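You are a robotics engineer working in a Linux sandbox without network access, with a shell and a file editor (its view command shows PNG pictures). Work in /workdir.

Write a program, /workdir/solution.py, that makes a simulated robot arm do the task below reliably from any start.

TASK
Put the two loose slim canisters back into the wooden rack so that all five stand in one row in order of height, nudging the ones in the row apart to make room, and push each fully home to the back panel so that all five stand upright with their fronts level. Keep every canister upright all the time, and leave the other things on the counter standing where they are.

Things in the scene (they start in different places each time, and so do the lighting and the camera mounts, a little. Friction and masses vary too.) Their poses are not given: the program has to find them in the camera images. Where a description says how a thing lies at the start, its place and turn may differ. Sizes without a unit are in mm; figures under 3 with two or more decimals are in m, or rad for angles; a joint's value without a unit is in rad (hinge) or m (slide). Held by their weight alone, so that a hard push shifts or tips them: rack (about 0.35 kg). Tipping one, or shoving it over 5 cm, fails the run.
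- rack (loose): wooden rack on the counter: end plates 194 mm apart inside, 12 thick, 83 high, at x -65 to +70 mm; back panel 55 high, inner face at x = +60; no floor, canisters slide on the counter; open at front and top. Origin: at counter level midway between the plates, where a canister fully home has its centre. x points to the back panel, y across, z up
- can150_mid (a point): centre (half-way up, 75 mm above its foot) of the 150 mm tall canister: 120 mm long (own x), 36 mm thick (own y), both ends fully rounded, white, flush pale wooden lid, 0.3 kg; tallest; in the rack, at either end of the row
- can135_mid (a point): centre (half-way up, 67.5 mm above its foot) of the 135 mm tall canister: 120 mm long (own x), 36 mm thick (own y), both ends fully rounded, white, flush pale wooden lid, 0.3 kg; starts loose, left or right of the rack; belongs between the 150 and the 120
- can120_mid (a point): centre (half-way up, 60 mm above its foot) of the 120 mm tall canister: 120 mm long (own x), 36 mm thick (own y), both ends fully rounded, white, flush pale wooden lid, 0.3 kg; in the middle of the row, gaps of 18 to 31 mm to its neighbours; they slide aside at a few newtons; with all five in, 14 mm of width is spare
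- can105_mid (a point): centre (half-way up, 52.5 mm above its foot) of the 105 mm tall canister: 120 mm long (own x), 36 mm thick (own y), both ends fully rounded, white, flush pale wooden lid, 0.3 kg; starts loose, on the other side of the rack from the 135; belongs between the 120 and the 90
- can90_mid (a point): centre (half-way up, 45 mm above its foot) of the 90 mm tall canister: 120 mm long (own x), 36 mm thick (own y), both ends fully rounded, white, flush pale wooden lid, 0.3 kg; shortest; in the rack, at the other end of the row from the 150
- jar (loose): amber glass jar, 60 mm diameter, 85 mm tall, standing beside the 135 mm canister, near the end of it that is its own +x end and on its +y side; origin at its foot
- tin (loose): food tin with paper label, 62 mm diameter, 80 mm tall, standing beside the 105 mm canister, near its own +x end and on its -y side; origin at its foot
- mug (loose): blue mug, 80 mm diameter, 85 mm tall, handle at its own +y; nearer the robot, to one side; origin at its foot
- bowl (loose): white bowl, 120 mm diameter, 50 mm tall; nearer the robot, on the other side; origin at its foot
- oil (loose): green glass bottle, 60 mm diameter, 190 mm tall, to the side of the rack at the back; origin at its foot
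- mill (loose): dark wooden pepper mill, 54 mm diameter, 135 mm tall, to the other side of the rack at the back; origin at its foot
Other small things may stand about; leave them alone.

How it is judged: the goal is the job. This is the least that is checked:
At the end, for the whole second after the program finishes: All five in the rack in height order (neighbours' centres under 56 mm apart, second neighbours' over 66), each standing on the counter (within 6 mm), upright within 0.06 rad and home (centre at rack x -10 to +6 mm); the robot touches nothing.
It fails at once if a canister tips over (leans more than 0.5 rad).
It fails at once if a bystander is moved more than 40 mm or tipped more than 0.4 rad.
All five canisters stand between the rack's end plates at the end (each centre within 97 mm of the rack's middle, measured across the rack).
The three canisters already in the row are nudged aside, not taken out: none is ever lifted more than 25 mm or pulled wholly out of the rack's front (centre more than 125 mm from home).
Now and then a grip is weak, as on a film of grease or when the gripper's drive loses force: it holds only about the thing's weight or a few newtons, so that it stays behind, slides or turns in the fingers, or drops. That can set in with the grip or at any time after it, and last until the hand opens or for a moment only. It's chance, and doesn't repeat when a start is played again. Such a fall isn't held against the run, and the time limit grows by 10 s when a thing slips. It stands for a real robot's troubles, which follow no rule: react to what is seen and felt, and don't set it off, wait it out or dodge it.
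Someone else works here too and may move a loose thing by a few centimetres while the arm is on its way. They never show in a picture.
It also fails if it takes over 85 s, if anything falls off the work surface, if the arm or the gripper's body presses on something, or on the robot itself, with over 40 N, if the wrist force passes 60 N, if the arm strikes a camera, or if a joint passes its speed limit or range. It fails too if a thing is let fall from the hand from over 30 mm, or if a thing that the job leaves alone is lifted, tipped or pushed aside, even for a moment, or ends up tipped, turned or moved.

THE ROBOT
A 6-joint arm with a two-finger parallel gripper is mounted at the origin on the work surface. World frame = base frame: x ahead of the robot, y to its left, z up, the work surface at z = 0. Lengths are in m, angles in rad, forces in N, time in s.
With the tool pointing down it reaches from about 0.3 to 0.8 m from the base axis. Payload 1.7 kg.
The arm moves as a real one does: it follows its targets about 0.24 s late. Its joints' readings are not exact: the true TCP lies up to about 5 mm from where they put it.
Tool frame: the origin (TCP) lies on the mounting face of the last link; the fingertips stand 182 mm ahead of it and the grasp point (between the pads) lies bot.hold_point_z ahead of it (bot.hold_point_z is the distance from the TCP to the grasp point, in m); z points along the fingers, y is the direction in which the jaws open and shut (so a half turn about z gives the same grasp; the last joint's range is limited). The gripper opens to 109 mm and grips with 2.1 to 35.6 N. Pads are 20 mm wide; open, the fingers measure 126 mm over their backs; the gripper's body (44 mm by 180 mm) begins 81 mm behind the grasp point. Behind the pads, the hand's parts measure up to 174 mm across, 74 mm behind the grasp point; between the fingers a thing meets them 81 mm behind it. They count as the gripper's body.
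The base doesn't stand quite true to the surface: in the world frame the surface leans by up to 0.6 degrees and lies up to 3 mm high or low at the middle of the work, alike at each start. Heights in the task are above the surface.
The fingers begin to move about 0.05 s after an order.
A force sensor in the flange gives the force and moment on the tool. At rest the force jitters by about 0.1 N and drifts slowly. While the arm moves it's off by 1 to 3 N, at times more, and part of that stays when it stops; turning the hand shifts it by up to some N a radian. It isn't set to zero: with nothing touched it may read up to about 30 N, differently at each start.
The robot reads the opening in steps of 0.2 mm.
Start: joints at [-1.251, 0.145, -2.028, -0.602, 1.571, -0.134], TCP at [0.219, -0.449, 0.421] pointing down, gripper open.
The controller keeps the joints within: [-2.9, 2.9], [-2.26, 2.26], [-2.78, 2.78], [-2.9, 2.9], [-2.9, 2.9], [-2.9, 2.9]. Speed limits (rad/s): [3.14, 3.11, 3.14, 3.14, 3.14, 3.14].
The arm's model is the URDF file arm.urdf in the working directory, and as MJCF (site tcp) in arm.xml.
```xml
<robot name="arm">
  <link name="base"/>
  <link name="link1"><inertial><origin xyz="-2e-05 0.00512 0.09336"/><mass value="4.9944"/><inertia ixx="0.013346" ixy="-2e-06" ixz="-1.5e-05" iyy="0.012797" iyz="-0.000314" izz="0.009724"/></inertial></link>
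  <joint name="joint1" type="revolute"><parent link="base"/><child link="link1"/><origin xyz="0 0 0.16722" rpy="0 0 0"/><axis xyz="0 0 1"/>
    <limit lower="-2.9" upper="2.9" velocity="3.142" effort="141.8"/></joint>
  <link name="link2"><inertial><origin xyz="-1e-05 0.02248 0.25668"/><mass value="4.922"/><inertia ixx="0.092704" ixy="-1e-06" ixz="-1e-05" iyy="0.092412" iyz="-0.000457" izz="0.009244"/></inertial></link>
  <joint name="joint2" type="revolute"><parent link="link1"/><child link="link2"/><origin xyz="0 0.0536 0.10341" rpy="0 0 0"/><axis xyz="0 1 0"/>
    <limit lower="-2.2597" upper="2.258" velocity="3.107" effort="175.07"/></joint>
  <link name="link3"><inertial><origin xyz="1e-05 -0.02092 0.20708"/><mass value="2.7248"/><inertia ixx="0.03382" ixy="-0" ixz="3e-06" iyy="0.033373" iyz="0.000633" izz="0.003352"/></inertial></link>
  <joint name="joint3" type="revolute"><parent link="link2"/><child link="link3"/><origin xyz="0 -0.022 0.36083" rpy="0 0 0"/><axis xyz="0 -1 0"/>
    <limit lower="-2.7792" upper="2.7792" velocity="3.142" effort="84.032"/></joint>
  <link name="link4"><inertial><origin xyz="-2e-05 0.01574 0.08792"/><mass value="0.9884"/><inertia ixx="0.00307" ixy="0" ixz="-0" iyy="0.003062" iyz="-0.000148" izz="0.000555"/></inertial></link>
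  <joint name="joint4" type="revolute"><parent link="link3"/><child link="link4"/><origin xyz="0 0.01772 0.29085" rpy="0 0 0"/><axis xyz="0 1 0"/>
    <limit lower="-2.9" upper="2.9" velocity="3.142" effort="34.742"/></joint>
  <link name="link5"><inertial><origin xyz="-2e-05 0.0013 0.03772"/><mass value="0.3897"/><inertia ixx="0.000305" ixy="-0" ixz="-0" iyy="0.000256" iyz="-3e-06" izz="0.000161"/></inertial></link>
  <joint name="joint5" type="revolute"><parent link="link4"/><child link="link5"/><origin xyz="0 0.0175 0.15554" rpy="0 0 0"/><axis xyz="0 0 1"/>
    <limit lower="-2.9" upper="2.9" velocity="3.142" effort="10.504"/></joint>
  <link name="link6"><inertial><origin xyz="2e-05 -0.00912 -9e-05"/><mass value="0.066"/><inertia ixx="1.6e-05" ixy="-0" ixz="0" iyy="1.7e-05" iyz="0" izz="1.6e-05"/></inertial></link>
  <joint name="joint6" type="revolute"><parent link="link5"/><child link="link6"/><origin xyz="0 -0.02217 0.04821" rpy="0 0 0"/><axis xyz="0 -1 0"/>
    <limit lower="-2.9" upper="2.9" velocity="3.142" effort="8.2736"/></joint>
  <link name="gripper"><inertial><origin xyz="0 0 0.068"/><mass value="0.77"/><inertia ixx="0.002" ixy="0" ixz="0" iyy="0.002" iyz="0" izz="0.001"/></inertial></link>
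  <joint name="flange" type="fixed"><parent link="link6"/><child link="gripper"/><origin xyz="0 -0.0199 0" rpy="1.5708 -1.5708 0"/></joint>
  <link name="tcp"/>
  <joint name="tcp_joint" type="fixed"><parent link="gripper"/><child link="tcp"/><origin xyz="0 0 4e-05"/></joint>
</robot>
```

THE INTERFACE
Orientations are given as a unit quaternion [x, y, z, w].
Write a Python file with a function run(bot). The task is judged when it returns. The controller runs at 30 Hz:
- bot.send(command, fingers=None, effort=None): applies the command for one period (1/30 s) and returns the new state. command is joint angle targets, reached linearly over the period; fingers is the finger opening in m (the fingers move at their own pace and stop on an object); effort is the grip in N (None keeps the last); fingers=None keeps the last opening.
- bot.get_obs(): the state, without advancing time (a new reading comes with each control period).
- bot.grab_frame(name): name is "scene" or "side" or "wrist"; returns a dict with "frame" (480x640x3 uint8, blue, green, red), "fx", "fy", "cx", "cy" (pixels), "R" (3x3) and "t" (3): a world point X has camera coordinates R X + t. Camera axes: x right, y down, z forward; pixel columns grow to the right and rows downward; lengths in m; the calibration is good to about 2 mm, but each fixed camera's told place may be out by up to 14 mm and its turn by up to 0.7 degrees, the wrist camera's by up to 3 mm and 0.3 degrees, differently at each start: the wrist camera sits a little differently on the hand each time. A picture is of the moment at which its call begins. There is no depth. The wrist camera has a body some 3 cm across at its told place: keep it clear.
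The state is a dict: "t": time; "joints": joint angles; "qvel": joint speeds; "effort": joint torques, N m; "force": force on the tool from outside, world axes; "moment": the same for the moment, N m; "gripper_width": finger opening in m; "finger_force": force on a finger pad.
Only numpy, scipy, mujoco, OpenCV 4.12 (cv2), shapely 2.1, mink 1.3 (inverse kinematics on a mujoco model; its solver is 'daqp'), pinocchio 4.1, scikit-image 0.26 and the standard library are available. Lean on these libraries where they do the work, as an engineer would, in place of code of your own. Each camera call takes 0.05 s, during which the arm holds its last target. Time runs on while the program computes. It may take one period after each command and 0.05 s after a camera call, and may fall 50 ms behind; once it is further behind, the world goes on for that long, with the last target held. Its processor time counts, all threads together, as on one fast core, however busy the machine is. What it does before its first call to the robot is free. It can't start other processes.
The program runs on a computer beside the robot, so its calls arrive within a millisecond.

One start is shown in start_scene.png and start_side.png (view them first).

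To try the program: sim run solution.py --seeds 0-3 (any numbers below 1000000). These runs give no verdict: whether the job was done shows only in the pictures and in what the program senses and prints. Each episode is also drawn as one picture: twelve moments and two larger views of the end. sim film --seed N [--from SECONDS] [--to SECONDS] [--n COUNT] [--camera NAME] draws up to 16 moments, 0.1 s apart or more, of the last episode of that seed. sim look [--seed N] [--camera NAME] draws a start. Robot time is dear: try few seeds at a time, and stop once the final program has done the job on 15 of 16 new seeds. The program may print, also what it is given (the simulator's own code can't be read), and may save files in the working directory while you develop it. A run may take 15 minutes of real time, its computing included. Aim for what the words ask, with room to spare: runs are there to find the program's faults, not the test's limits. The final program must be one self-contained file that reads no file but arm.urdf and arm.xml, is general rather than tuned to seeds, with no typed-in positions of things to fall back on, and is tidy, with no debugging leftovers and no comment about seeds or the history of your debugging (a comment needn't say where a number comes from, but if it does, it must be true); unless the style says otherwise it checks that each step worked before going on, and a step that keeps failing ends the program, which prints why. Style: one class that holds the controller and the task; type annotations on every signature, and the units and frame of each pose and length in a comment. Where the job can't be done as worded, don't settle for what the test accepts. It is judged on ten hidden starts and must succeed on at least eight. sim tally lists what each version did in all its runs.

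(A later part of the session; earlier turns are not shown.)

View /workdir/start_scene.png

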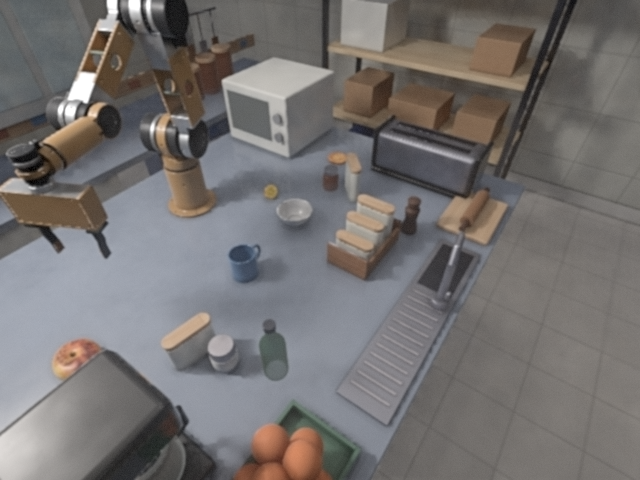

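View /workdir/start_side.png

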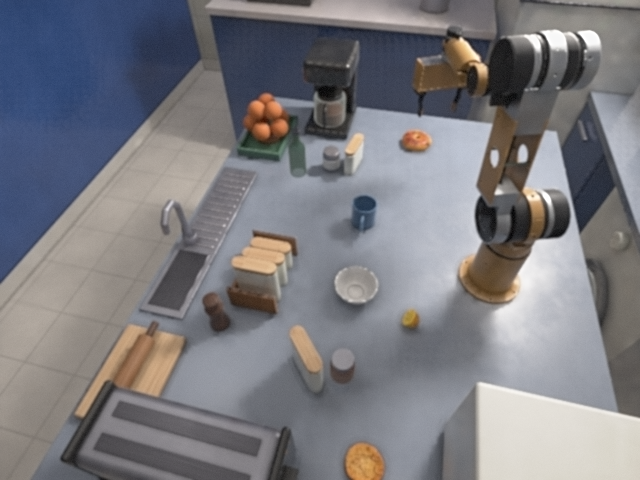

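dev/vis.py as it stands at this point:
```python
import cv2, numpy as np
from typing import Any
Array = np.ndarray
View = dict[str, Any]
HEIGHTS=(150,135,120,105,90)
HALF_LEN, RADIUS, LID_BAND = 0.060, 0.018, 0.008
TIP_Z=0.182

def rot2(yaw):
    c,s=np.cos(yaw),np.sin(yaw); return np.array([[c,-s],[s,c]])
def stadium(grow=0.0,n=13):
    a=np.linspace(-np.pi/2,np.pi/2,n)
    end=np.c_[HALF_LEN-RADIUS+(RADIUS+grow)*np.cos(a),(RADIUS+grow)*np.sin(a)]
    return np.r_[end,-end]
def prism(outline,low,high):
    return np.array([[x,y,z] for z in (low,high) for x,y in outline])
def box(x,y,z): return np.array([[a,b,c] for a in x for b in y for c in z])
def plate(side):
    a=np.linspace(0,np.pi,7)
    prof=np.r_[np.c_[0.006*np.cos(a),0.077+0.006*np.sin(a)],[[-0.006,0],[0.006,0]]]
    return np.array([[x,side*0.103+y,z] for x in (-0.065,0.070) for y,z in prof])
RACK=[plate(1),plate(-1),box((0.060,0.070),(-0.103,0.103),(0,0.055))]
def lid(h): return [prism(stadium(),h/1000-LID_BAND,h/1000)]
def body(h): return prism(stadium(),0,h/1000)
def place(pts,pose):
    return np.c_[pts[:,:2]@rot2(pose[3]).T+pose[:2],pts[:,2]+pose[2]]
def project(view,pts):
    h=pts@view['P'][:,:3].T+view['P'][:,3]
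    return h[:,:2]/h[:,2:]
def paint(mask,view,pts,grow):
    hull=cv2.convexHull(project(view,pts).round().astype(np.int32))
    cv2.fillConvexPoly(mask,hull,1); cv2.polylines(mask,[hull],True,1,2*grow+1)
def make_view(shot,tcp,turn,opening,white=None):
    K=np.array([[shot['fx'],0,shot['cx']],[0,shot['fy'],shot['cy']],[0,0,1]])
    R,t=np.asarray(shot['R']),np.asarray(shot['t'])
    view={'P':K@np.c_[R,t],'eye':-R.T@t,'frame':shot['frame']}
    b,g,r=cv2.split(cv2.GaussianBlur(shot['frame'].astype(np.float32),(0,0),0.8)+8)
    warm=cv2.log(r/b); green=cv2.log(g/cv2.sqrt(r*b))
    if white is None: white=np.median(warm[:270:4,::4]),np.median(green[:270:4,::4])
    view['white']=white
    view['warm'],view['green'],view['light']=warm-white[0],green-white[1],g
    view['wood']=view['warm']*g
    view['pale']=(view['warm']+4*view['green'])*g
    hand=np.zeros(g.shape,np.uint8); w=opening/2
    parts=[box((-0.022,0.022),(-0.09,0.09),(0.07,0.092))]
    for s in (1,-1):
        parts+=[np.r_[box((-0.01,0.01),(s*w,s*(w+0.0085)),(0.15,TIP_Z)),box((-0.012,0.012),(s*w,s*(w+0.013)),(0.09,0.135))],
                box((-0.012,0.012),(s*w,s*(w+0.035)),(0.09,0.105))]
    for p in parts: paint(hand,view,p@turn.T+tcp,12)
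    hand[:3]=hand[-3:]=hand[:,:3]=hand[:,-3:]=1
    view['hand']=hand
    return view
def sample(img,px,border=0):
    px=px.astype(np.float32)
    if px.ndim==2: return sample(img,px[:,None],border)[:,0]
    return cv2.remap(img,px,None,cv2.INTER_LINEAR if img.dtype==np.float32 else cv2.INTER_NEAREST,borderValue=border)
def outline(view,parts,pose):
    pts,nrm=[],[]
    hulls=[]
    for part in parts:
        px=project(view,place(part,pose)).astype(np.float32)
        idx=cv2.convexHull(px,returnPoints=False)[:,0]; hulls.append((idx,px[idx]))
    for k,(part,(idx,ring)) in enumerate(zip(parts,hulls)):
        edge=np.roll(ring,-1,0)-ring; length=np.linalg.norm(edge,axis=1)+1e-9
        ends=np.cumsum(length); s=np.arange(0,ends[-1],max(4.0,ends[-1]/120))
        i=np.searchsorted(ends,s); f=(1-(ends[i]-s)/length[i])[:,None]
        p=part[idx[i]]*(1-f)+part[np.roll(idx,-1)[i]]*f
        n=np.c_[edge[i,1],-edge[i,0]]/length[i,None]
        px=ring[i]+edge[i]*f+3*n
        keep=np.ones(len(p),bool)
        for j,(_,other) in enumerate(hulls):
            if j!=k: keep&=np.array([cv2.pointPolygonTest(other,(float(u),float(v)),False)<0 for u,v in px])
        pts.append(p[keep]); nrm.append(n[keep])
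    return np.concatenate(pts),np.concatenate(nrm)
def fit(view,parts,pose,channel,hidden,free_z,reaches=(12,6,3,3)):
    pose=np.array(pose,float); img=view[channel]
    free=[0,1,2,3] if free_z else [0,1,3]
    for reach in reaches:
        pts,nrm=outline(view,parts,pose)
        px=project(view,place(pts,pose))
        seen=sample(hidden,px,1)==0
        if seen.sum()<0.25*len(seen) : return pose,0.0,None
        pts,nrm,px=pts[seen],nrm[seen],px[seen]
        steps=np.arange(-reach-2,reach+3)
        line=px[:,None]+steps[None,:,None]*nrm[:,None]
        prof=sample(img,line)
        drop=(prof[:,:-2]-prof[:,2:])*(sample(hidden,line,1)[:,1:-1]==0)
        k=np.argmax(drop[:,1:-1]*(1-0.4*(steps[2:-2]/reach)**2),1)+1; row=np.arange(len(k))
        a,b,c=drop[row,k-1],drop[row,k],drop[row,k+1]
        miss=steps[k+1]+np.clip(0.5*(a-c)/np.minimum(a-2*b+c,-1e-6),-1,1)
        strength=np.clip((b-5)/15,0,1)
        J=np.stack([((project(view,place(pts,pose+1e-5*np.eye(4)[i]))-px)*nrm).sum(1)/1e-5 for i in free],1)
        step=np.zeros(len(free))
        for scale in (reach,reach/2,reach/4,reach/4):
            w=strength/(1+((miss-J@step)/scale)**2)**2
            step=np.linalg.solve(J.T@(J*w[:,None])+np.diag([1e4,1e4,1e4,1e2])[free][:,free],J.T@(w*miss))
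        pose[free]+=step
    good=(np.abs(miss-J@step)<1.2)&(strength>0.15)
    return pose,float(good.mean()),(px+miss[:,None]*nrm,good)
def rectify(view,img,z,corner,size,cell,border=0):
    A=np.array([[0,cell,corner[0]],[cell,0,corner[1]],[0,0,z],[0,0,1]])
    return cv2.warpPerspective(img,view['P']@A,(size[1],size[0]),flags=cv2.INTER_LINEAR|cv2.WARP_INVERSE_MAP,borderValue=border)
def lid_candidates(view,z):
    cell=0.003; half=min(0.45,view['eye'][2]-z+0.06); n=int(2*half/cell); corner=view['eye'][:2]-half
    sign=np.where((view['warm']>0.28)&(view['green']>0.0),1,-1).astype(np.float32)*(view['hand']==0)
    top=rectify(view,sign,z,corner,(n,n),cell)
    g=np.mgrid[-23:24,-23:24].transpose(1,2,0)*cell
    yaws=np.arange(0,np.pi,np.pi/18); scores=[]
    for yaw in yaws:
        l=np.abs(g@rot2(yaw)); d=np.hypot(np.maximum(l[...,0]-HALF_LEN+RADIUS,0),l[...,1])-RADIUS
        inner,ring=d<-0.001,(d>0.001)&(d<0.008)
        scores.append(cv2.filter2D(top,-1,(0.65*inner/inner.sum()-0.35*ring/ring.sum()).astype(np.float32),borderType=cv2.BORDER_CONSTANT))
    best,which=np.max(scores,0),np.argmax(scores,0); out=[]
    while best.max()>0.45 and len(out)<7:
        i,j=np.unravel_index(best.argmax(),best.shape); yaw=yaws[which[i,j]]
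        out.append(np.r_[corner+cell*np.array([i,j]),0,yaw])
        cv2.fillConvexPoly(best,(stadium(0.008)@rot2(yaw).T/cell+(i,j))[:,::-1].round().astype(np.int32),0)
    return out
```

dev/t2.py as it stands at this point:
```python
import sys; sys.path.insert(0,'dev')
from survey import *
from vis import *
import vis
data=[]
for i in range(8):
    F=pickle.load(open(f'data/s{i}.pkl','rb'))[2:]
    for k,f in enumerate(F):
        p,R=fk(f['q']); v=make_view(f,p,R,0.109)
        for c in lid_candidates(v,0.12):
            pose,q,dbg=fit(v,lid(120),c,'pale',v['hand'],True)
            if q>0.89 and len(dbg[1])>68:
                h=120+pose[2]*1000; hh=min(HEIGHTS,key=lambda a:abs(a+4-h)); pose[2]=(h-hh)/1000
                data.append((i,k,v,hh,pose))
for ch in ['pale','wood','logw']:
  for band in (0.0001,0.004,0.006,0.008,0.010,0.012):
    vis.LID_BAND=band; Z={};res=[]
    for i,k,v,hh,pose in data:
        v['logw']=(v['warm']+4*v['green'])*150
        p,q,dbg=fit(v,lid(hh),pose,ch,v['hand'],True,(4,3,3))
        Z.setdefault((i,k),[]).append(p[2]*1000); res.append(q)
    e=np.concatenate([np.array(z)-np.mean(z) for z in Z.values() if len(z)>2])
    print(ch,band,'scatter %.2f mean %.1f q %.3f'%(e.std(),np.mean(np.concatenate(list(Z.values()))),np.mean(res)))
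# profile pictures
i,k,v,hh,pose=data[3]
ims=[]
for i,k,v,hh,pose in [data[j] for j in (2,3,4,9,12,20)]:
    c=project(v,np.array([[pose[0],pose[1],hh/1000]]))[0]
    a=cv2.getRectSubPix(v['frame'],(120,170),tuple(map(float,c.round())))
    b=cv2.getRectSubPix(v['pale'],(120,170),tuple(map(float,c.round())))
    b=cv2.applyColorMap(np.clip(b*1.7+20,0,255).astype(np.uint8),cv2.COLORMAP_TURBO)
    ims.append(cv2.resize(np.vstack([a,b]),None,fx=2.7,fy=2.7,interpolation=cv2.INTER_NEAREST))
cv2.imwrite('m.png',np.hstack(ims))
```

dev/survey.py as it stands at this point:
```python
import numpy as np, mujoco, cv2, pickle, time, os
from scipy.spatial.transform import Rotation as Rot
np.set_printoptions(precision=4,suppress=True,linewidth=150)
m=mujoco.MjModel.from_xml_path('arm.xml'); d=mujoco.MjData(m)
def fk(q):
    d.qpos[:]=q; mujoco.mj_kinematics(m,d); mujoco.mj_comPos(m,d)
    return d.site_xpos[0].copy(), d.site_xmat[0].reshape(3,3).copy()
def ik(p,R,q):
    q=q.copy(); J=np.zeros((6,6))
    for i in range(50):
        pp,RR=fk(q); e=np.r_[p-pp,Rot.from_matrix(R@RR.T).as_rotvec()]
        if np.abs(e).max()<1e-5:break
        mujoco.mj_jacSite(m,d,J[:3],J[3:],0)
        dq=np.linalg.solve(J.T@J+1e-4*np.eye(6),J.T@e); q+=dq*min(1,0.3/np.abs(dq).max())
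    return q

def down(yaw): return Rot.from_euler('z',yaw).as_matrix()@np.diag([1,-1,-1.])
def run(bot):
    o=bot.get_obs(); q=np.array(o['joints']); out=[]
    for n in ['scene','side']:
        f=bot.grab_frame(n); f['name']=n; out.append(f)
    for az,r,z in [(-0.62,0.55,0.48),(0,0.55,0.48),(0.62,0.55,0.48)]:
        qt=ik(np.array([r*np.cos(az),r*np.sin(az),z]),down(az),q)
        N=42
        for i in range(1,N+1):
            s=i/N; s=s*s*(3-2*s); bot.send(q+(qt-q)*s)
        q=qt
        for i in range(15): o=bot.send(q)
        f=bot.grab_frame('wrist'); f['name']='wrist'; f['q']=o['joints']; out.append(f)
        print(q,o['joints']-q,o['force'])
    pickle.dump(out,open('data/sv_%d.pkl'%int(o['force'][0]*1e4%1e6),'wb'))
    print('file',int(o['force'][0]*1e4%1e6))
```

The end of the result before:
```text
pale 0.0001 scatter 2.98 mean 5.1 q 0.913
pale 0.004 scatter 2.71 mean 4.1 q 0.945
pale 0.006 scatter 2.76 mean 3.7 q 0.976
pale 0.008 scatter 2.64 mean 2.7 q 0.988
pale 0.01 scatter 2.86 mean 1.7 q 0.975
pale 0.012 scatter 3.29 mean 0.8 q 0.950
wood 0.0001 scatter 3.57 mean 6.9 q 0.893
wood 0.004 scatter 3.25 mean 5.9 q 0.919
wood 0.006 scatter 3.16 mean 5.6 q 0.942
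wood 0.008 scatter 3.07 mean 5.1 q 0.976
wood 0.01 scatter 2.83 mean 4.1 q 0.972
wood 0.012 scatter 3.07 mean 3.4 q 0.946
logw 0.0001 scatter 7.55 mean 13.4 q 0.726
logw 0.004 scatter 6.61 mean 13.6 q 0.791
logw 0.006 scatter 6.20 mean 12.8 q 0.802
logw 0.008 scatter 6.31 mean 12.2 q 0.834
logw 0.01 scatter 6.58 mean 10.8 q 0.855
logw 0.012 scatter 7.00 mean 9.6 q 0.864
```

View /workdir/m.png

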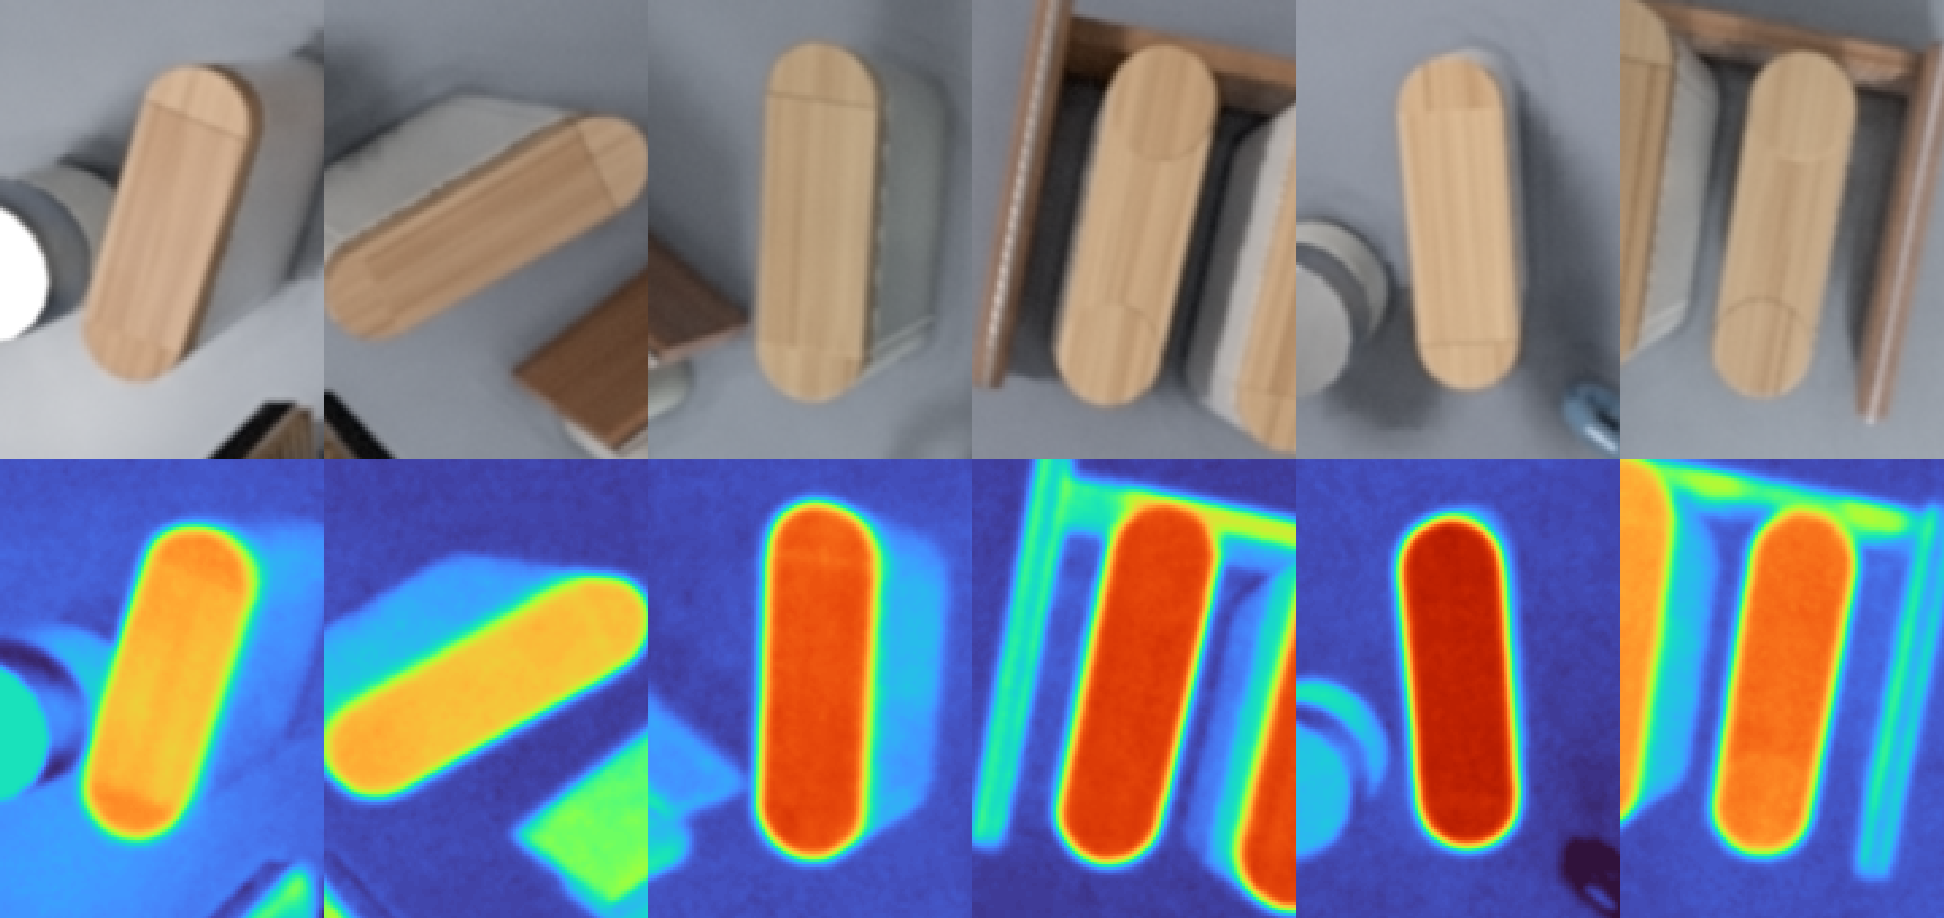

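```bash
cd /workdir; python - <<'E'
s=open('dev/vis.py').read()
s=s.replace("        step=np.zeros(len(free))\n","        J=np.c_[J,np.ones(len(J)) if MODE==0 else (np.abs(pts[:,0])<0.05)*1.0]\n        step=np.zeros(len(free)+1)\n")
s=s.replace("np.diag([1e4,1e4,1e4,1e2])[free][:,free]","np.diag(np.r_[np.array([1e4,1e4,1e4,1e2])[free],PRI])")
s=s.replace("pose[free]+=step","pose[free]+=step[:-1]")
s=s.replace("TIP_Z=0.182","TIP_Z=0.182;MODE=0;PRI=1")
open('dev/vis.py','w').write(s)
s=open('dev/t2.py').read()
s=s.replace("for ch in ['pale','wood','logw']:","for ch,vis.MODE,vis.PRI in [('pale',0,.3),('pale',0,3),('pale',1,.3),('pale',1,3),('wood',0,.3),('wood',1,.3)]:").replace("(0.0001,0.004,0.006,0.008,0.010,0.012)","(0.006,0.008)").replace("print(ch,","print(ch,vis.MODE,vis.PRI,")
open('dev/t2.py','w').write(s)
E
python dev/t2.py
```

```text
pale 0 0.3 0.006 scatter 3.24 mean 2.7 q 0.988
pale 0 0.3 0.008 scatter 3.28 mean 3.8 q 0.988
pale 0 3 0.006 scatter 3.49 mean 2.8 q 0.985
pale 0 3 0.008 scatter 3.51 mean 3.3 q 0.988
pale 1 0.3 0.006 scatter 3.86 mean 3.1 q 0.988
pale 1 0.3 0.008 scatter 3.70 mean 2.9 q 0.988
pale 1 3 0.006 scatter 4.13 mean 3.1 q 0.989
pale 1 3 0.008 scatter 4.09 mean 2.8 q 0.989
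wood 0 0.3 0.006 scatter 4.19 mean 3.4 q 0.980
wood 0 0.3 0.008 scatter 4.09 mean 4.4 q 0.979
wood 1 0.3 0.006 scatter 4.19 mean 4.8 q 0.978
wood 1 0.3 0.008 scatter 4.14 mean 4.5 q 0.980
```

```bash
cd /workdir; cat > dev/t3.py <<'E'
exec(open('dev/t2.py').read().split("for ch,")[0])
vis.LID_BAND=0.008
for i,k,v,hh,pose in data:
    o=[]
    for vis.MODE,vis.PRI in [(0,1e5),(0,.1),(1,.1)]:
        p,q,dbg=fit(v,lid(hh),pose,'pale',v['hand'],True,(4,3,3)); o.append(p[2]*1000)
    c=project(v,np.array([[p[0],p[1],hh/1000]]))[0]
    print(i,k,hh,np.round(o,1),c.round(),np.hypot(*(c-[318,238])).round())
# straightness of the body edge
for i in range(8):
    f=pickle.load(open(f'data/s{i}.pkl','rb'))[3]['frame'].astype(float)
    w=f[...,2]-f[...,0]; g=cv2.GaussianBlur(w,(0,0),1.5); d=g[381:425]-g[379:423]
    cols=np.arange(10,630,40); r=[]
    for c in cols:
        p=d[:,c-8:c+8].mean(1); j=p.argmax(); r.append(380+j+0.5*(p[j-1]-p[j+1])/(p[j-1]-2*p[j]+p[j+1]))
    print(np.round(r,1))
E
python dev/t3.py
```

```text
0 1 120 [1.  5.  2.1] [376. 216.] 62.0
0 1 90 [ 5.9 -0.2  3.7] [312. 196.] 43.0
0 1 90 [13.9  7.6 12.2] [140. 217.] 180.0
0 2 105 [1.3 3.5 2.1] [502. 222.] 185.0
1 0 105 [-3.2  8.   0.8] [181. 160.] 158.0
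1 1 90 [ 1.9 10.1  4.8] [428. 148.] 142.0
1 1 120 [3.4 4.1 3.8] [375. 160.] 96.0
1 1 120 [-11.5   8.7  -8.2] [591. 210.] 274.0
1 1 150 [4.8 3.  4.2] [304. 177.] 62.0
1 2 135 [0.  3.7 1.3] [218. 161.] 126.0
2 1 90 [9.5 8.8 8.8] [363. 121.] 126.0
2 1 120 [ 3.5 -0.7  2.1] [435. 134.] 156.0
2 1 150 [ 6.6 -0.4  3.7] [518. 147.] 219.0
2 2 105 [ 1.  -1.   0.5] [284. 220.] 38.0
3 0 105 [5.4 4.7 5.1] [402. 123.] 142.0
3 1 90 [7.7 3.5 6.6] [373. 194.] 71.0
3 1 120 [5.4 2.6 4.5] [447. 195.] 136.0
3 1 150 [8.  1.1 5.6] [527. 198.] 213.0
3 2 135 [3.1 3.3 3.2] [354. 208.] 47.0
4 0 105 [-3.5  3.7 -0.6] [504. 127.] 217.0
4 1 120 [-4.4  3.6 -0.4] [228. 132.] 139.0
4 1 150 [-2.5 -0.4 -2. ] [144. 118.] 212.0
5 0 135 [1.7 2.4 2. ] [328. 119.] 120.0
5 1 120 [-1.3  4.1  0.3] [222. 161.] 123.0
5 1 150 [2.9 1.4 2.5] [288. 169.] 75.0
5 2 105 [-1.8  2.6 -0.5] [322.  58.] 180.0
5 2 90 [ 3.1 -1.6  1. ] [561. 190.] 247.0
6 0 135 [2.7 3.8 3.1] [232. 206.] 92.0
6 1 120 [4.2 9.  6.5] [359. 158.] 90.0
6 1 150 [1.9 7.6 4.5] [431. 167.] 134.0
6 2 105 [2.1 3.6 2.7] [335.  75.] 164.0
7 0 135 [0.8 5.4 2.3] [252.  90.] 163.0
7 1 120 [5.1 0.1 3.6] [319. 107.] 131.0
7 1 90 [ 5.6 10.4  7.2] [382. 120.] 134.0
7 1 150 [1.9 4.5 2.9] [238.  95.] 164.0
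7 2 105 [1.4 0.3 1.2] [443. 233.] 125.0
[413.  413.2 412.9 413.3 413.1 413.  412.8 412.4 412.2 412.2 412.2 412.2 411.5 410.7 410.4 410.3]
[408.7 409.1 409.  409.6 409.6 409.4 409.2 409.1 409.  408.8 408.4 408.2 408.1 407.8 407.5 407.4]
[409.  409.1 409.2 409.9 410.1 410.3 410.4 410.5 410.7 410.8 411.3 411.4 411.  410.4 410.6 411.2]
[405.4 405.8 405.6 405.7 405.6 405.6 405.6 405.5 405.5 405.4 405.3 405.1 405.  404.2 404.2 404.7]
[391.2 391.6 391.6 392.  391.6 391.6 391.6 391.4 391.8 391.6 391.3 391.  390.4 390.3 390.  389.7]
[387.7 387.8 388.2 388.8 388.  388.9 389.1 389.  389.  389.2 389.2 389.8 389.7 388.9 388.9 389.1]
[410.1 410.6 410.5 411.2 411.1 411.  411.  410.6 410.5 410.2 409.6 409.6 410.1 409.1 409.  408.9]
[403.9 404.  404.  404.4 403.9 403.9 404.1 403.9 403.8 403.7 403.6 403.6 403.4 402.9 402.7 403.2]
```

```bash
cd /workdir; python - <<'E'
s=open('dev/survey.py').read()
s=s[:s.index('def run')]+'''
def run(bot):
    o=bot.get_obs(); q=np.array(o['joints']); log=[]; fr=[]
    def send(c,f=None):
        o=bot.send(c,f); log.append(np.r_[o['t'],c,o['joints'],o['force'],o['gripper_width'],o['finger_force']])
    for n,(az,r,z,N,f) in enumerate([(-0.3,0.5,0.48,36,0.0),(0.3,0.5,0.48,36,0.109),(0.3,0.5,0.42,18,0.05),(0.3,0.503,0.42,2,None),(0.294,0.503,0.42,2,None)]):
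        qt=ik(np.array([r*np.cos(az),r*np.sin(az),z]),down(az),q)
        for i in range(1,N+1):
            s=i/N; s=s*s*(3-2*s); send(q+(qt-q)*s,f)
            if n==1 and i==25: fr.append(bot.grab_frame('wrist')); fr[-1]['q']=log[-1][7:13]; fr[-1]['q2']=bot.get_obs()['joints']
        q=qt
        for i in range(27): send(q)
        fr.append(bot.grab_frame('wrist')); fr[-1]['q']=log[-1][7:13]
    pickle.dump((np.array(log),fr),open('data/id.pkl','wb'))
'''
open('dev/ident.py','w').write(s)
E
sim run dev/ident.py --seeds 3; python - <<'E'
import pickle,numpy as np,cv2,sys
sys.path.insert(0,'dev')
from survey import *
L,fr=pickle.load(open('data/id.pkl','rb'))
for r in L[::1][np.r_[0:66:2,126:230]]:
    print('%.2f'%r[0],(fk(r[1:7])[0]*1000).round(1),((fk(r[7:13])[0]-fk(r[1:7])[0])*1000).round(2),r[13:16].round(1),r[16:])
for f in fr:
    p,R=fk(f['q']); print(R.T@(-np.array(f['R']).T@f['t']-p))
cv2.imwrite('m.png',np.hstack([f['frame'] for f in fr[:3]]))
E
```

View /workdir/m.png

```text
seed 3: ran (9.23 s)
  peaks (forces smoothed over 0.04 s; joint_speed as a share of its limit): {'wrist_N': 0.98, 'joint_speed': 0.31}
seed 3 drawn, picture: /workdir/pics/film_10_3.png
1 run
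Traceback (most recent call last):
  File "<stdin>", line 5, in <module>
IndexError: index 229 is out of bounds for axis 0 with size 229
```

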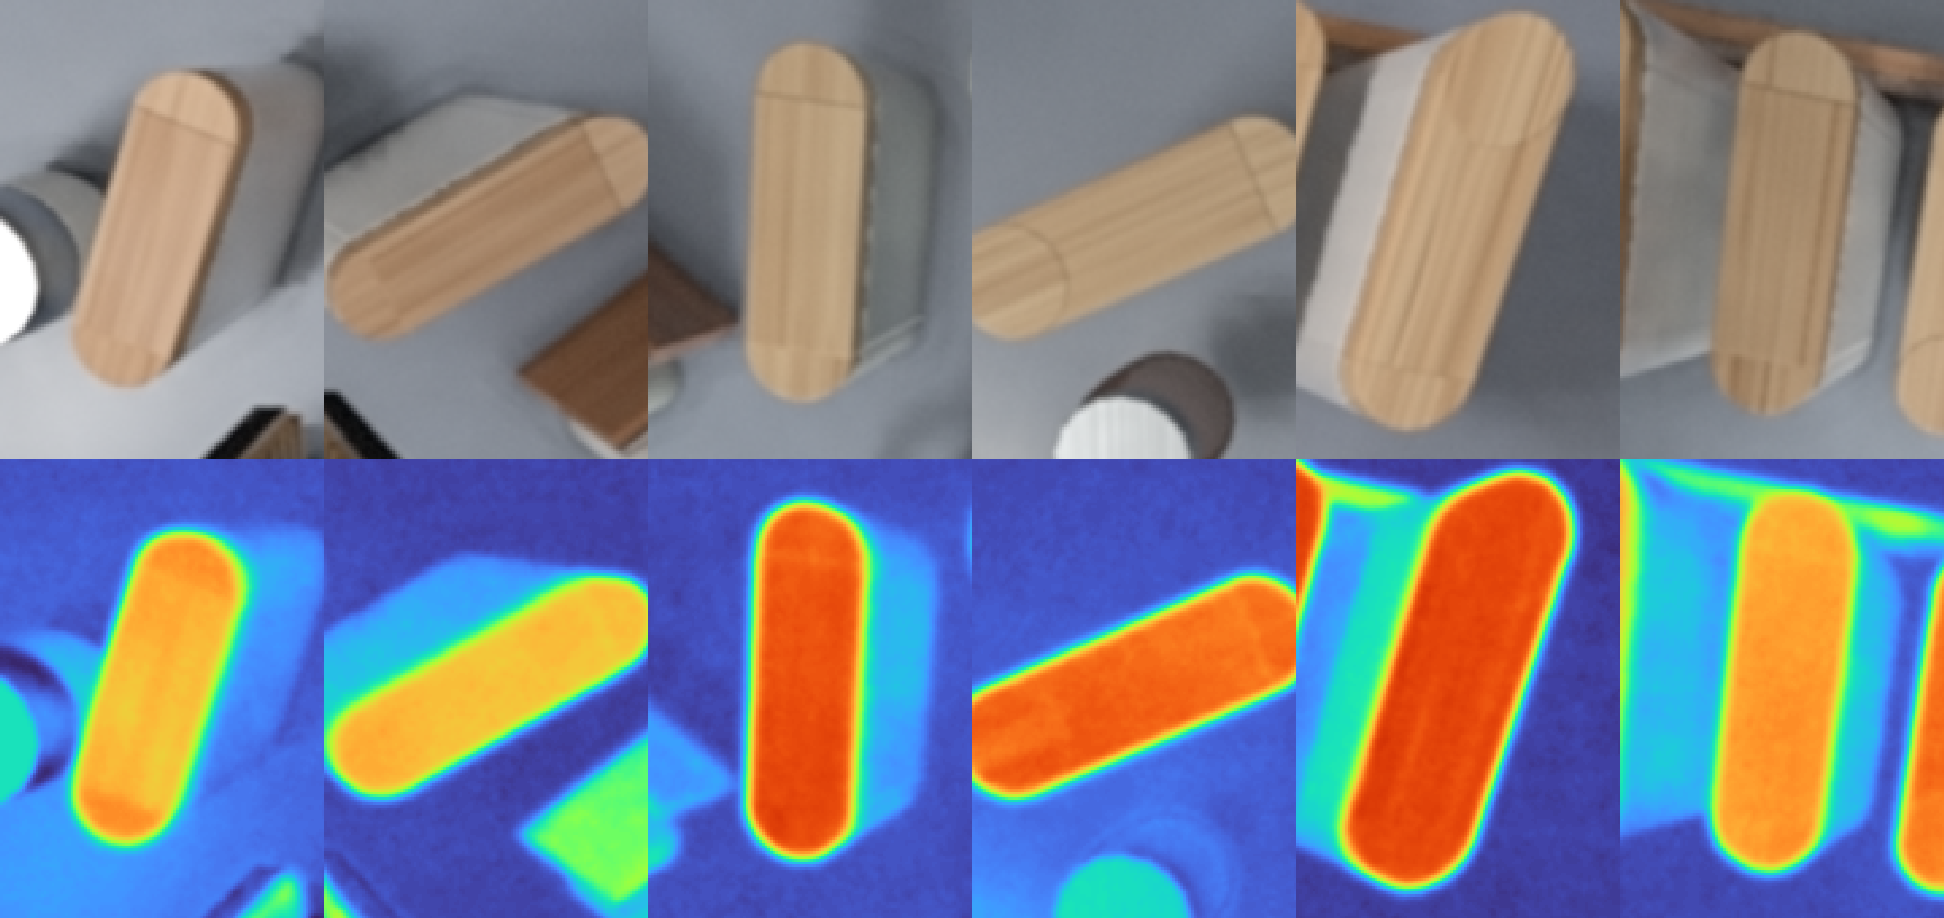

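```bash
cd /workdir; python - <<'E'
import pickle,numpy as np,cv2,sys
sys.path.insert(0,'dev')
from survey import *
L,fr=pickle.load(open('data/id.pkl','rb'))
for r in L[np.r_[0:66:3,126:200:2]]:
    print('%.2f'%r[0],(fk(r[1:7])[0]*1000).round(1),((fk(r[7:13])[0]-fk(r[1:7])[0])*1000).round(2),r[13:16].round(1),r[16:])
for f in fr:
    p,R=fk(f['q']); print(R.T@(-np.array(f['R']).T@f['t']-p))
from scipy.optimize import least_squares
from scipy.signal import lfilter
n=63
for j in range(4):
  c=L[:n,1+j];y=L[:n,7+j]
  def mod(p):
    t=np.arange(0,n/30,1/600.); u=np.interp(t-p[0],np.arange(n+1)/30,np.r_[c[0],c])-c[0]
    for tau in p[1:]:
        a=np.exp(-1/600/abs(tau)); u=lfilter([1-a],[1,-a],u)
    return np.interp(np.arange(1,n+1)/30,t,u)+c[0]-y
  r=least_squares(mod,[.05,.1,.05]); print(j,r.x,np.abs(r.fun).max())
cv2.imwrite('m.png',np.hstack([f['frame'] for f in fr[:3]]))
E
```

View /workdir/m.png

```text
0.03 [ 220.  -448.9  420.1] [-0.84 -0.39 -0.13] [ 3.2 -0.   0.4] [0.1088 0.    ]
0.13 [ 231.8 -443.2  422. ] [-12.57  -6.12  -1.98] [ 2.7 -0.   0.3] [0.1013 0.    ]
0.23 [ 254.9 -430.7  425.7] [-32.72 -17.45  -5.1 ] [ 2.2 -0.2 -0.4] [0.0867 0.    ]
0.33 [ 286.  -411.2  431. ] [-52.33 -31.69  -9.47] [ 1.1 -0.4  0. ] [0.0711 0.    ]
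0.43 [ 321.4 -384.6  437.3] [-67.63 -47.48 -13.14] [ 1.6  0.  -0.6] [0.0553 0.    ]
0.53 [ 357.7 -351.5  444.5] [-76.42 -63.74 -15.6 ] [ 1.7 -1.2  0.4] [0.0397 0.    ]
0.63 [ 391.6 -313.4  452. ] [-77.9  -78.42 -17.24] [ 2.2 -0.4  1.8] [0.0241 0.    ]
0.73 [ 420.8 -272.6  459.4] [-72.74 -89.34 -18.01] [1.9 0.6 0. ] [0.0083 0.    ]
0.83 [ 443.9 -232.5  466.3] [-62.59 -94.43 -17.78] [ 2.4  2.5 -1.6] [0.001 0.   ]
0.93 [ 460.5 -196.5  472.2] [-49.61 -92.2  -16.55] [ 2.1 -0.   0.5] [0.0004 0.    ]
1.03 [ 471.2 -168.3  476.8] [-35.97 -81.85 -14.26] [ 1.7  1.5 -1.4] [0.0004 0.    ]
1.13 [ 476.6 -151.3  479.4] [-23.21 -63.25 -10.94] [ 2.1  1.5 -0.5] [0.0004 0.    ]
1.23 [ 477.7 -147.8  480. ] [-12.02 -37.7   -6.68] [1.5 1.8 0.7] [0.0004 0.    ]
1.33 [ 477.7 -147.8  480. ] [ -5.09 -18.37  -3.55] [1.8 0.7 0.5] [0.0004 0.    ]
1.43 [ 477.7 -147.8  480. ] [-2.   -8.53 -2.11] [1.9 0.9 0.6] [0.0004 0.    ]
1.53 [ 477.7 -147.8  480. ] [-0.91 -4.34 -1.29] [ 1.5 -0.   0.1] [0.0004 0.    ]
1.63 [ 477.7 -147.8  480. ] [-0.5  -2.49 -0.73] [ 1.1  0.1 -0. ] [0.0004 0.    ]
1.73 [ 477.7 -147.8  480. ] [-0.31 -1.51 -0.41] [1.5 0.  0.3] [0.0004 0.    ]
1.83 [ 477.7 -147.8  480. ] [-0.19 -0.91 -0.23] [ 1.2 -0.1  0.1] [0.0004 0.    ]
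1.93 [ 477.7 -147.8  480. ] [-0.12 -0.53 -0.12] [ 1.5  0.  -0. ] [0.0004 0.    ]
2.03 [ 477.7 -147.8  480. ] [-0.06 -0.29 -0.07] [ 1.4 -0.1 -0.2] [0.0004 0.    ]
2.18 [ 477.9 -147.1  480. ] [-0.22 -0.77 -0.02] [ 1.4 -0.1 -0.1] [0.0004 0.    ]
4.38 [477.7 147.8 479.4] [-0.01 -0.09  0.57] [ 0.2 -0.2  0.2] [0.1088 0.    ]
4.45 [478.1 147.8 475.4] [-0.41 -0.12  4.59] [ 0.2 -0.2  0.2] [0.1055 0.    ]
4.52 [478.7 147.9 468.4] [-0.96 -0.19 11.64] [-0.  -0.  -0.1] [0.0967 0.    ]
4.58 [479.1 148.  459.4] [-1.44 -0.25 20.68] [ 0.  -0.2  0.6] [0.0867 0.    ]
4.65 [479.3 148.  449.5] [-1.55 -0.25 29.11] [0.3 0.2 1.3] [0.0763 0.    ]
4.72 [479.1 148.  439.7] [-1.08 -0.16 32.9 ] [0.3 0.6 0.5] [0.0659 0.    ]
4.78 [478.6 147.9 431. ] [-0.2  -0.02 33.24] [ 0.4 -0.6  0.4] [0.0557 0.    ]
4.85 [478.1 147.8 424.3] [ 0.68  0.12 31.11] [ 0.1  0.7 -0.9] [0.0514 0.    ]
4.92 [477.7 147.8 420.5] [ 1.14  0.21 26.19] [ 0.2  0.3 -0.5] [0.0503 0.    ]
4.98 [477.7 147.8 420. ] [ 1.02  0.18 18.7 ] [ 0.   0.3 -0.5] [0.0501 0.    ]
5.05 [477.7 147.8 420. ] [ 0.73  0.14 12.26] [ 0.6 -0.2 -0.5] [0.0499 0.    ]
5.12 [477.7 147.8 420. ] [0.49 0.09 7.92] [ 0.8 -0.3  0.1] [0.0499 0.    ]
5.18 [477.7 147.8 420. ] [0.33 0.07 5.22] [ 0.2  0.  -0.2] [0.0499 0.    ]
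5.25 [477.7 147.8 420. ] [0.2  0.05 3.53] [ 0.3 -0.1  0.2] [0.0499 0.    ]
5.32 [477.7 147.8 420. ] [0.12 0.03 2.48] [ 0.3 -0.3  0.6] [0.0499 0.    ]
5.38 [477.7 147.8 420. ] [0.06 0.02 1.77] [ 0.6 -0.1  0.2] [0.0499 0.    ]
5.45 [477.7 147.8 420. ] [0.03 0.02 1.27] [0.6 0.1 0.6] [0.0499 0.    ]
5.52 [477.7 147.8 420. ] [0.01 0.02 0.88] [0.4 0.5 0.3] [0.0499 0.    ]
5.58 [477.7 147.8 420. ] [0.   0.01 0.63] [0.5 0.1 0.3] [0.0499 0.    ]
5.65 [477.7 147.8 420. ] [0.   0.01 0.43] [0.8 0.1 0.3] [0.0499 0.    ]
5.72 [477.7 147.8 420. ] [-0.    0.01  0.3 ] [0.5 0.1 0.5] [0.0499 0.    ]
5.78 [477.7 147.8 420. ] [-0.    0.02  0.22] [ 0.7 -0.1  0.3] [0.0499 0.    ]
5.85 [477.7 147.8 420. ] [-0.    0.02  0.14] [0.7 0.3 0.1] [0.0499 0.    ]
5.97 [480.5 148.6 420. ] [-2.86 -0.87  0.09] [0.6 0.4 0.4] [0.0499 0.    ]
6.03 [480.5 148.6 420. ] [-2.77 -0.85 -0.25] [0.4 0.2 0.7] [0.0499 0.    ]
6.10 [480.5 148.6 420. ] [-2.48 -0.81 -1.22] [ 0.5 -0.1  0.3] [0.0499 0.    ]
6.17 [480.5 148.6 420. ] [-2.15 -0.72 -2.24] [0.2 0.2 0.2] [0.0499 0.    ]
6.23 [480.5 148.6 420. ] [-1.61 -0.44 -2.2 ] [-0.2 -0.1  0.4] [0.0499 0.    ]
6.30 [480.5 148.6 420. ] [-1.03 -0.22 -1.5 ] [ 0.3 -0.2  0.5] [0.0499 0.    ]
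6.37 [480.5 148.6 420. ] [-0.65 -0.1  -0.85] [ 0.1  0.1 -0.1] [0.0499 0.    ]
6.43 [480.5 148.6 420. ] [-0.42 -0.04 -0.42] [ 0.3 -0.   0.1] [0.0499 0.    ]
6.50 [480.5 148.6 420. ] [-0.28 -0.02 -0.15] [0.1 0.3 0.1] [0.0499 0.    ]
6.57 [480.5 148.6 420. ] [-0.18 -0.01  0.01] [0.2 0.4 0.5] [0.0499 0.    ]
6.63 [480.5 148.6 420. ] [-0.11  0.01  0.11] [0.5 0.5 0.3] [0.0499 0.    ]
6.70 [480.5 148.6 420. ] [-0.06  0.02  0.17] [0.  0.2 0.6] [0.0499 0.    ]
6.77 [480.5 148.6 420. ] [-0.02  0.02  0.22] [0.3 0.3 0.2] [0.0499 0.    ]
6.83 [480.5 148.6 420. ] [-0.    0.03  0.25] [-0.2  0.3  0.5] [0.0499 0.    ]
[0.0701 0.0047 0.0205]
[0.0701 0.0047 0.0205]
[0.0701 0.0047 0.0205]
[0.0701 0.0047 0.0205]
[0.0701 0.0047 0.0205]
[0.0701 0.0047 0.0205]
0 [ 0.1047  0.1335 -0.    ] 0.0018771973952271814
1 [ 0.1288  0.1506 -0.    ] 0.001920373639561157
2 [0.0952 0.1418 0.0001] 0.0003432365397317838
3 [ 0.0984  0.1533 -0.    ] 0.0030328362656020236
```

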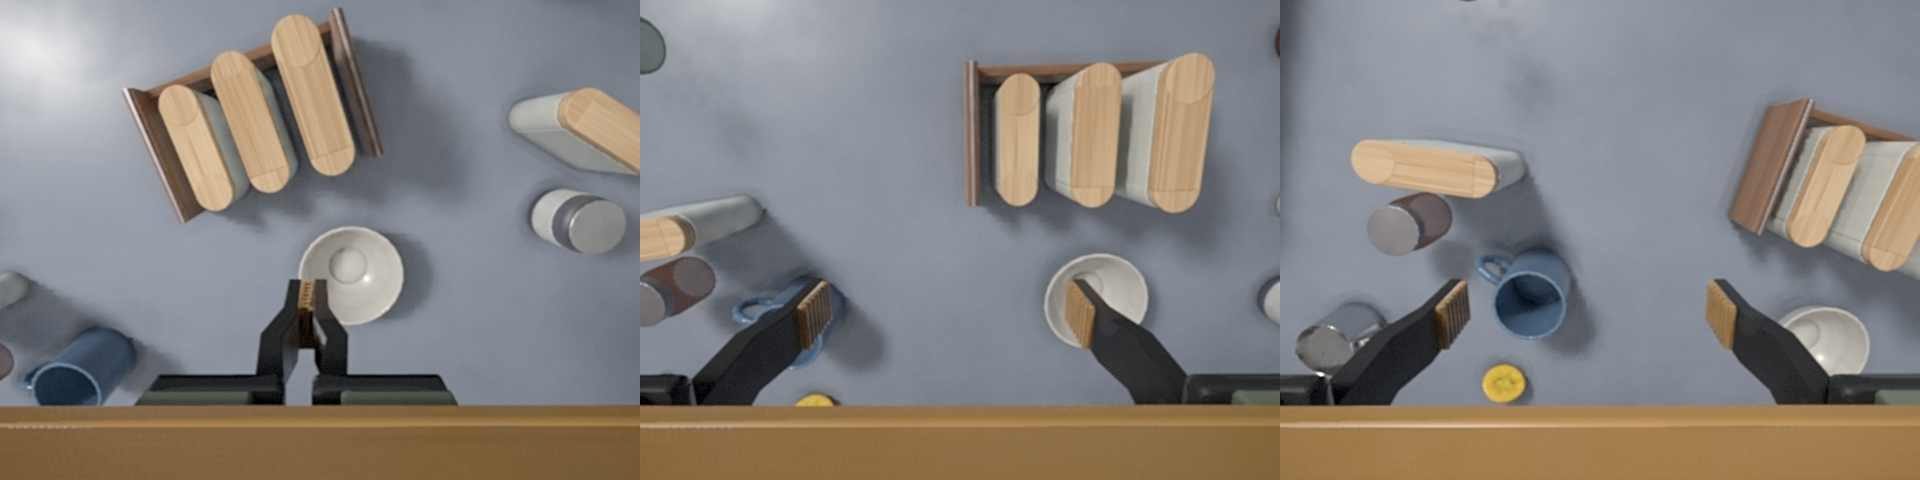

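```bash
cd /workdir; python - <<'E'
import pickle,numpy as np,cv2,sys
sys.path.insert(0,'dev')
from survey import *
def ray(f,u,v):
    R=np.array(f['R']);c=-R.T@f['t']; return c,R.T@np.array([(u-f['cx'])/f['fx'],(v-f['cy'])/f['fy'],1])
def at(f,u,v,z):
    c,d=ray(f,u,v); return c+d*(z-c[2])/d[2]
F=pickle.load(open('data/s4.pkl','rb'))
print('toaster foot',at(F[4],130,88,0),at(F[4],0,52,0),at(F[4],182,0,0))
print('jar4',at(F[4],246,139,.085),'tin4',at(F[2],1688-1280,94,.08))
for i,k,u,v,z,c,yaw in [(4,4,246,139,.085,(0.5099,0.4917),5.8),(4,2,408,94,.08,(0.4123,-0.5101),92.9),(3,4,273,236,.085,(0.48,0.2973),98.8),(3,2,428,208,.08,(0.469,-0.4353),44.4),(5,4,386,125,.08,(0.5667,0.3928),145.3),(5,2,241,70,.085,(0.5106,-0.3819),153.3),(6,4,330,173,.08,(0.5618,0.376),90.1),(1,4,214,247,.085,(0.4448,0.415),147.8),(1,2,273,105,.08,(0.5617,-0.2509),136.4)]:
    f=pickle.load(open(f'data/s{i}.pkl','rb'))[k]; p=at(f,u,v,z)[:2]-c; a=np.radians(yaw)
    print(i,z,1000*np.array([p@[np.cos(a),np.sin(a)],p@[-np.sin(a),np.cos(a)]]))
ims=[]
for f in F[:2]:
    im=cv2.resize(f['frame'],None,fx=1.5,fy=1.5)
    K=np.array([[f['fx'],0,f['cx']],[0,f['fy'],f['cy']],[0,0,1]])
    pr=lambda p:tuple((lambda h:(1.5*h[:2]/h[2]).astype(int))(K@(np.array(f['R'])@p+f['t'])).tolist())
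    for x in np.arange(0.3,0.81,.1):
        for y in (-.7,-.6,-.5,.5,.6,.7): cv2.circle(im,pr(np.array([x,y,0])),2,(0,255,255),-1)
    p=at(F[4],130,88,0)
    for z in (0,.05,.1,.15,.2): cv2.circle(im,pr(p+[0,0,z]),2,(0,0,255),-1)
    ims.append(im)
cv2.imwrite('m.png',np.hstack(ims))
E
```

View /workdir/m.png

```text
toaster foot [0.4309 0.5647 0.    ] [0.3801 0.7013 0.    ] [0.5429 0.5612 0.    ]
jar4 [0.4691 0.4129 0.085 ] tin4 [ 0.4863 -0.459   0.08  ]
4 0.085 [-48.5987 -74.2498]
4 0.08 [ 47.3308 -76.4703]
3 0.085 [52.1349 68.998 ]
3 0.08 [-49.742   74.0412]
5 0.08 [-39.7701  72.7715]
5 0.085 [-57.1761 -71.4713]
6 0.08 [-48.2568  72.4728]
1 0.085 [55.0944 74.1855]
1 0.08 [-61.3477  77.0084]
```

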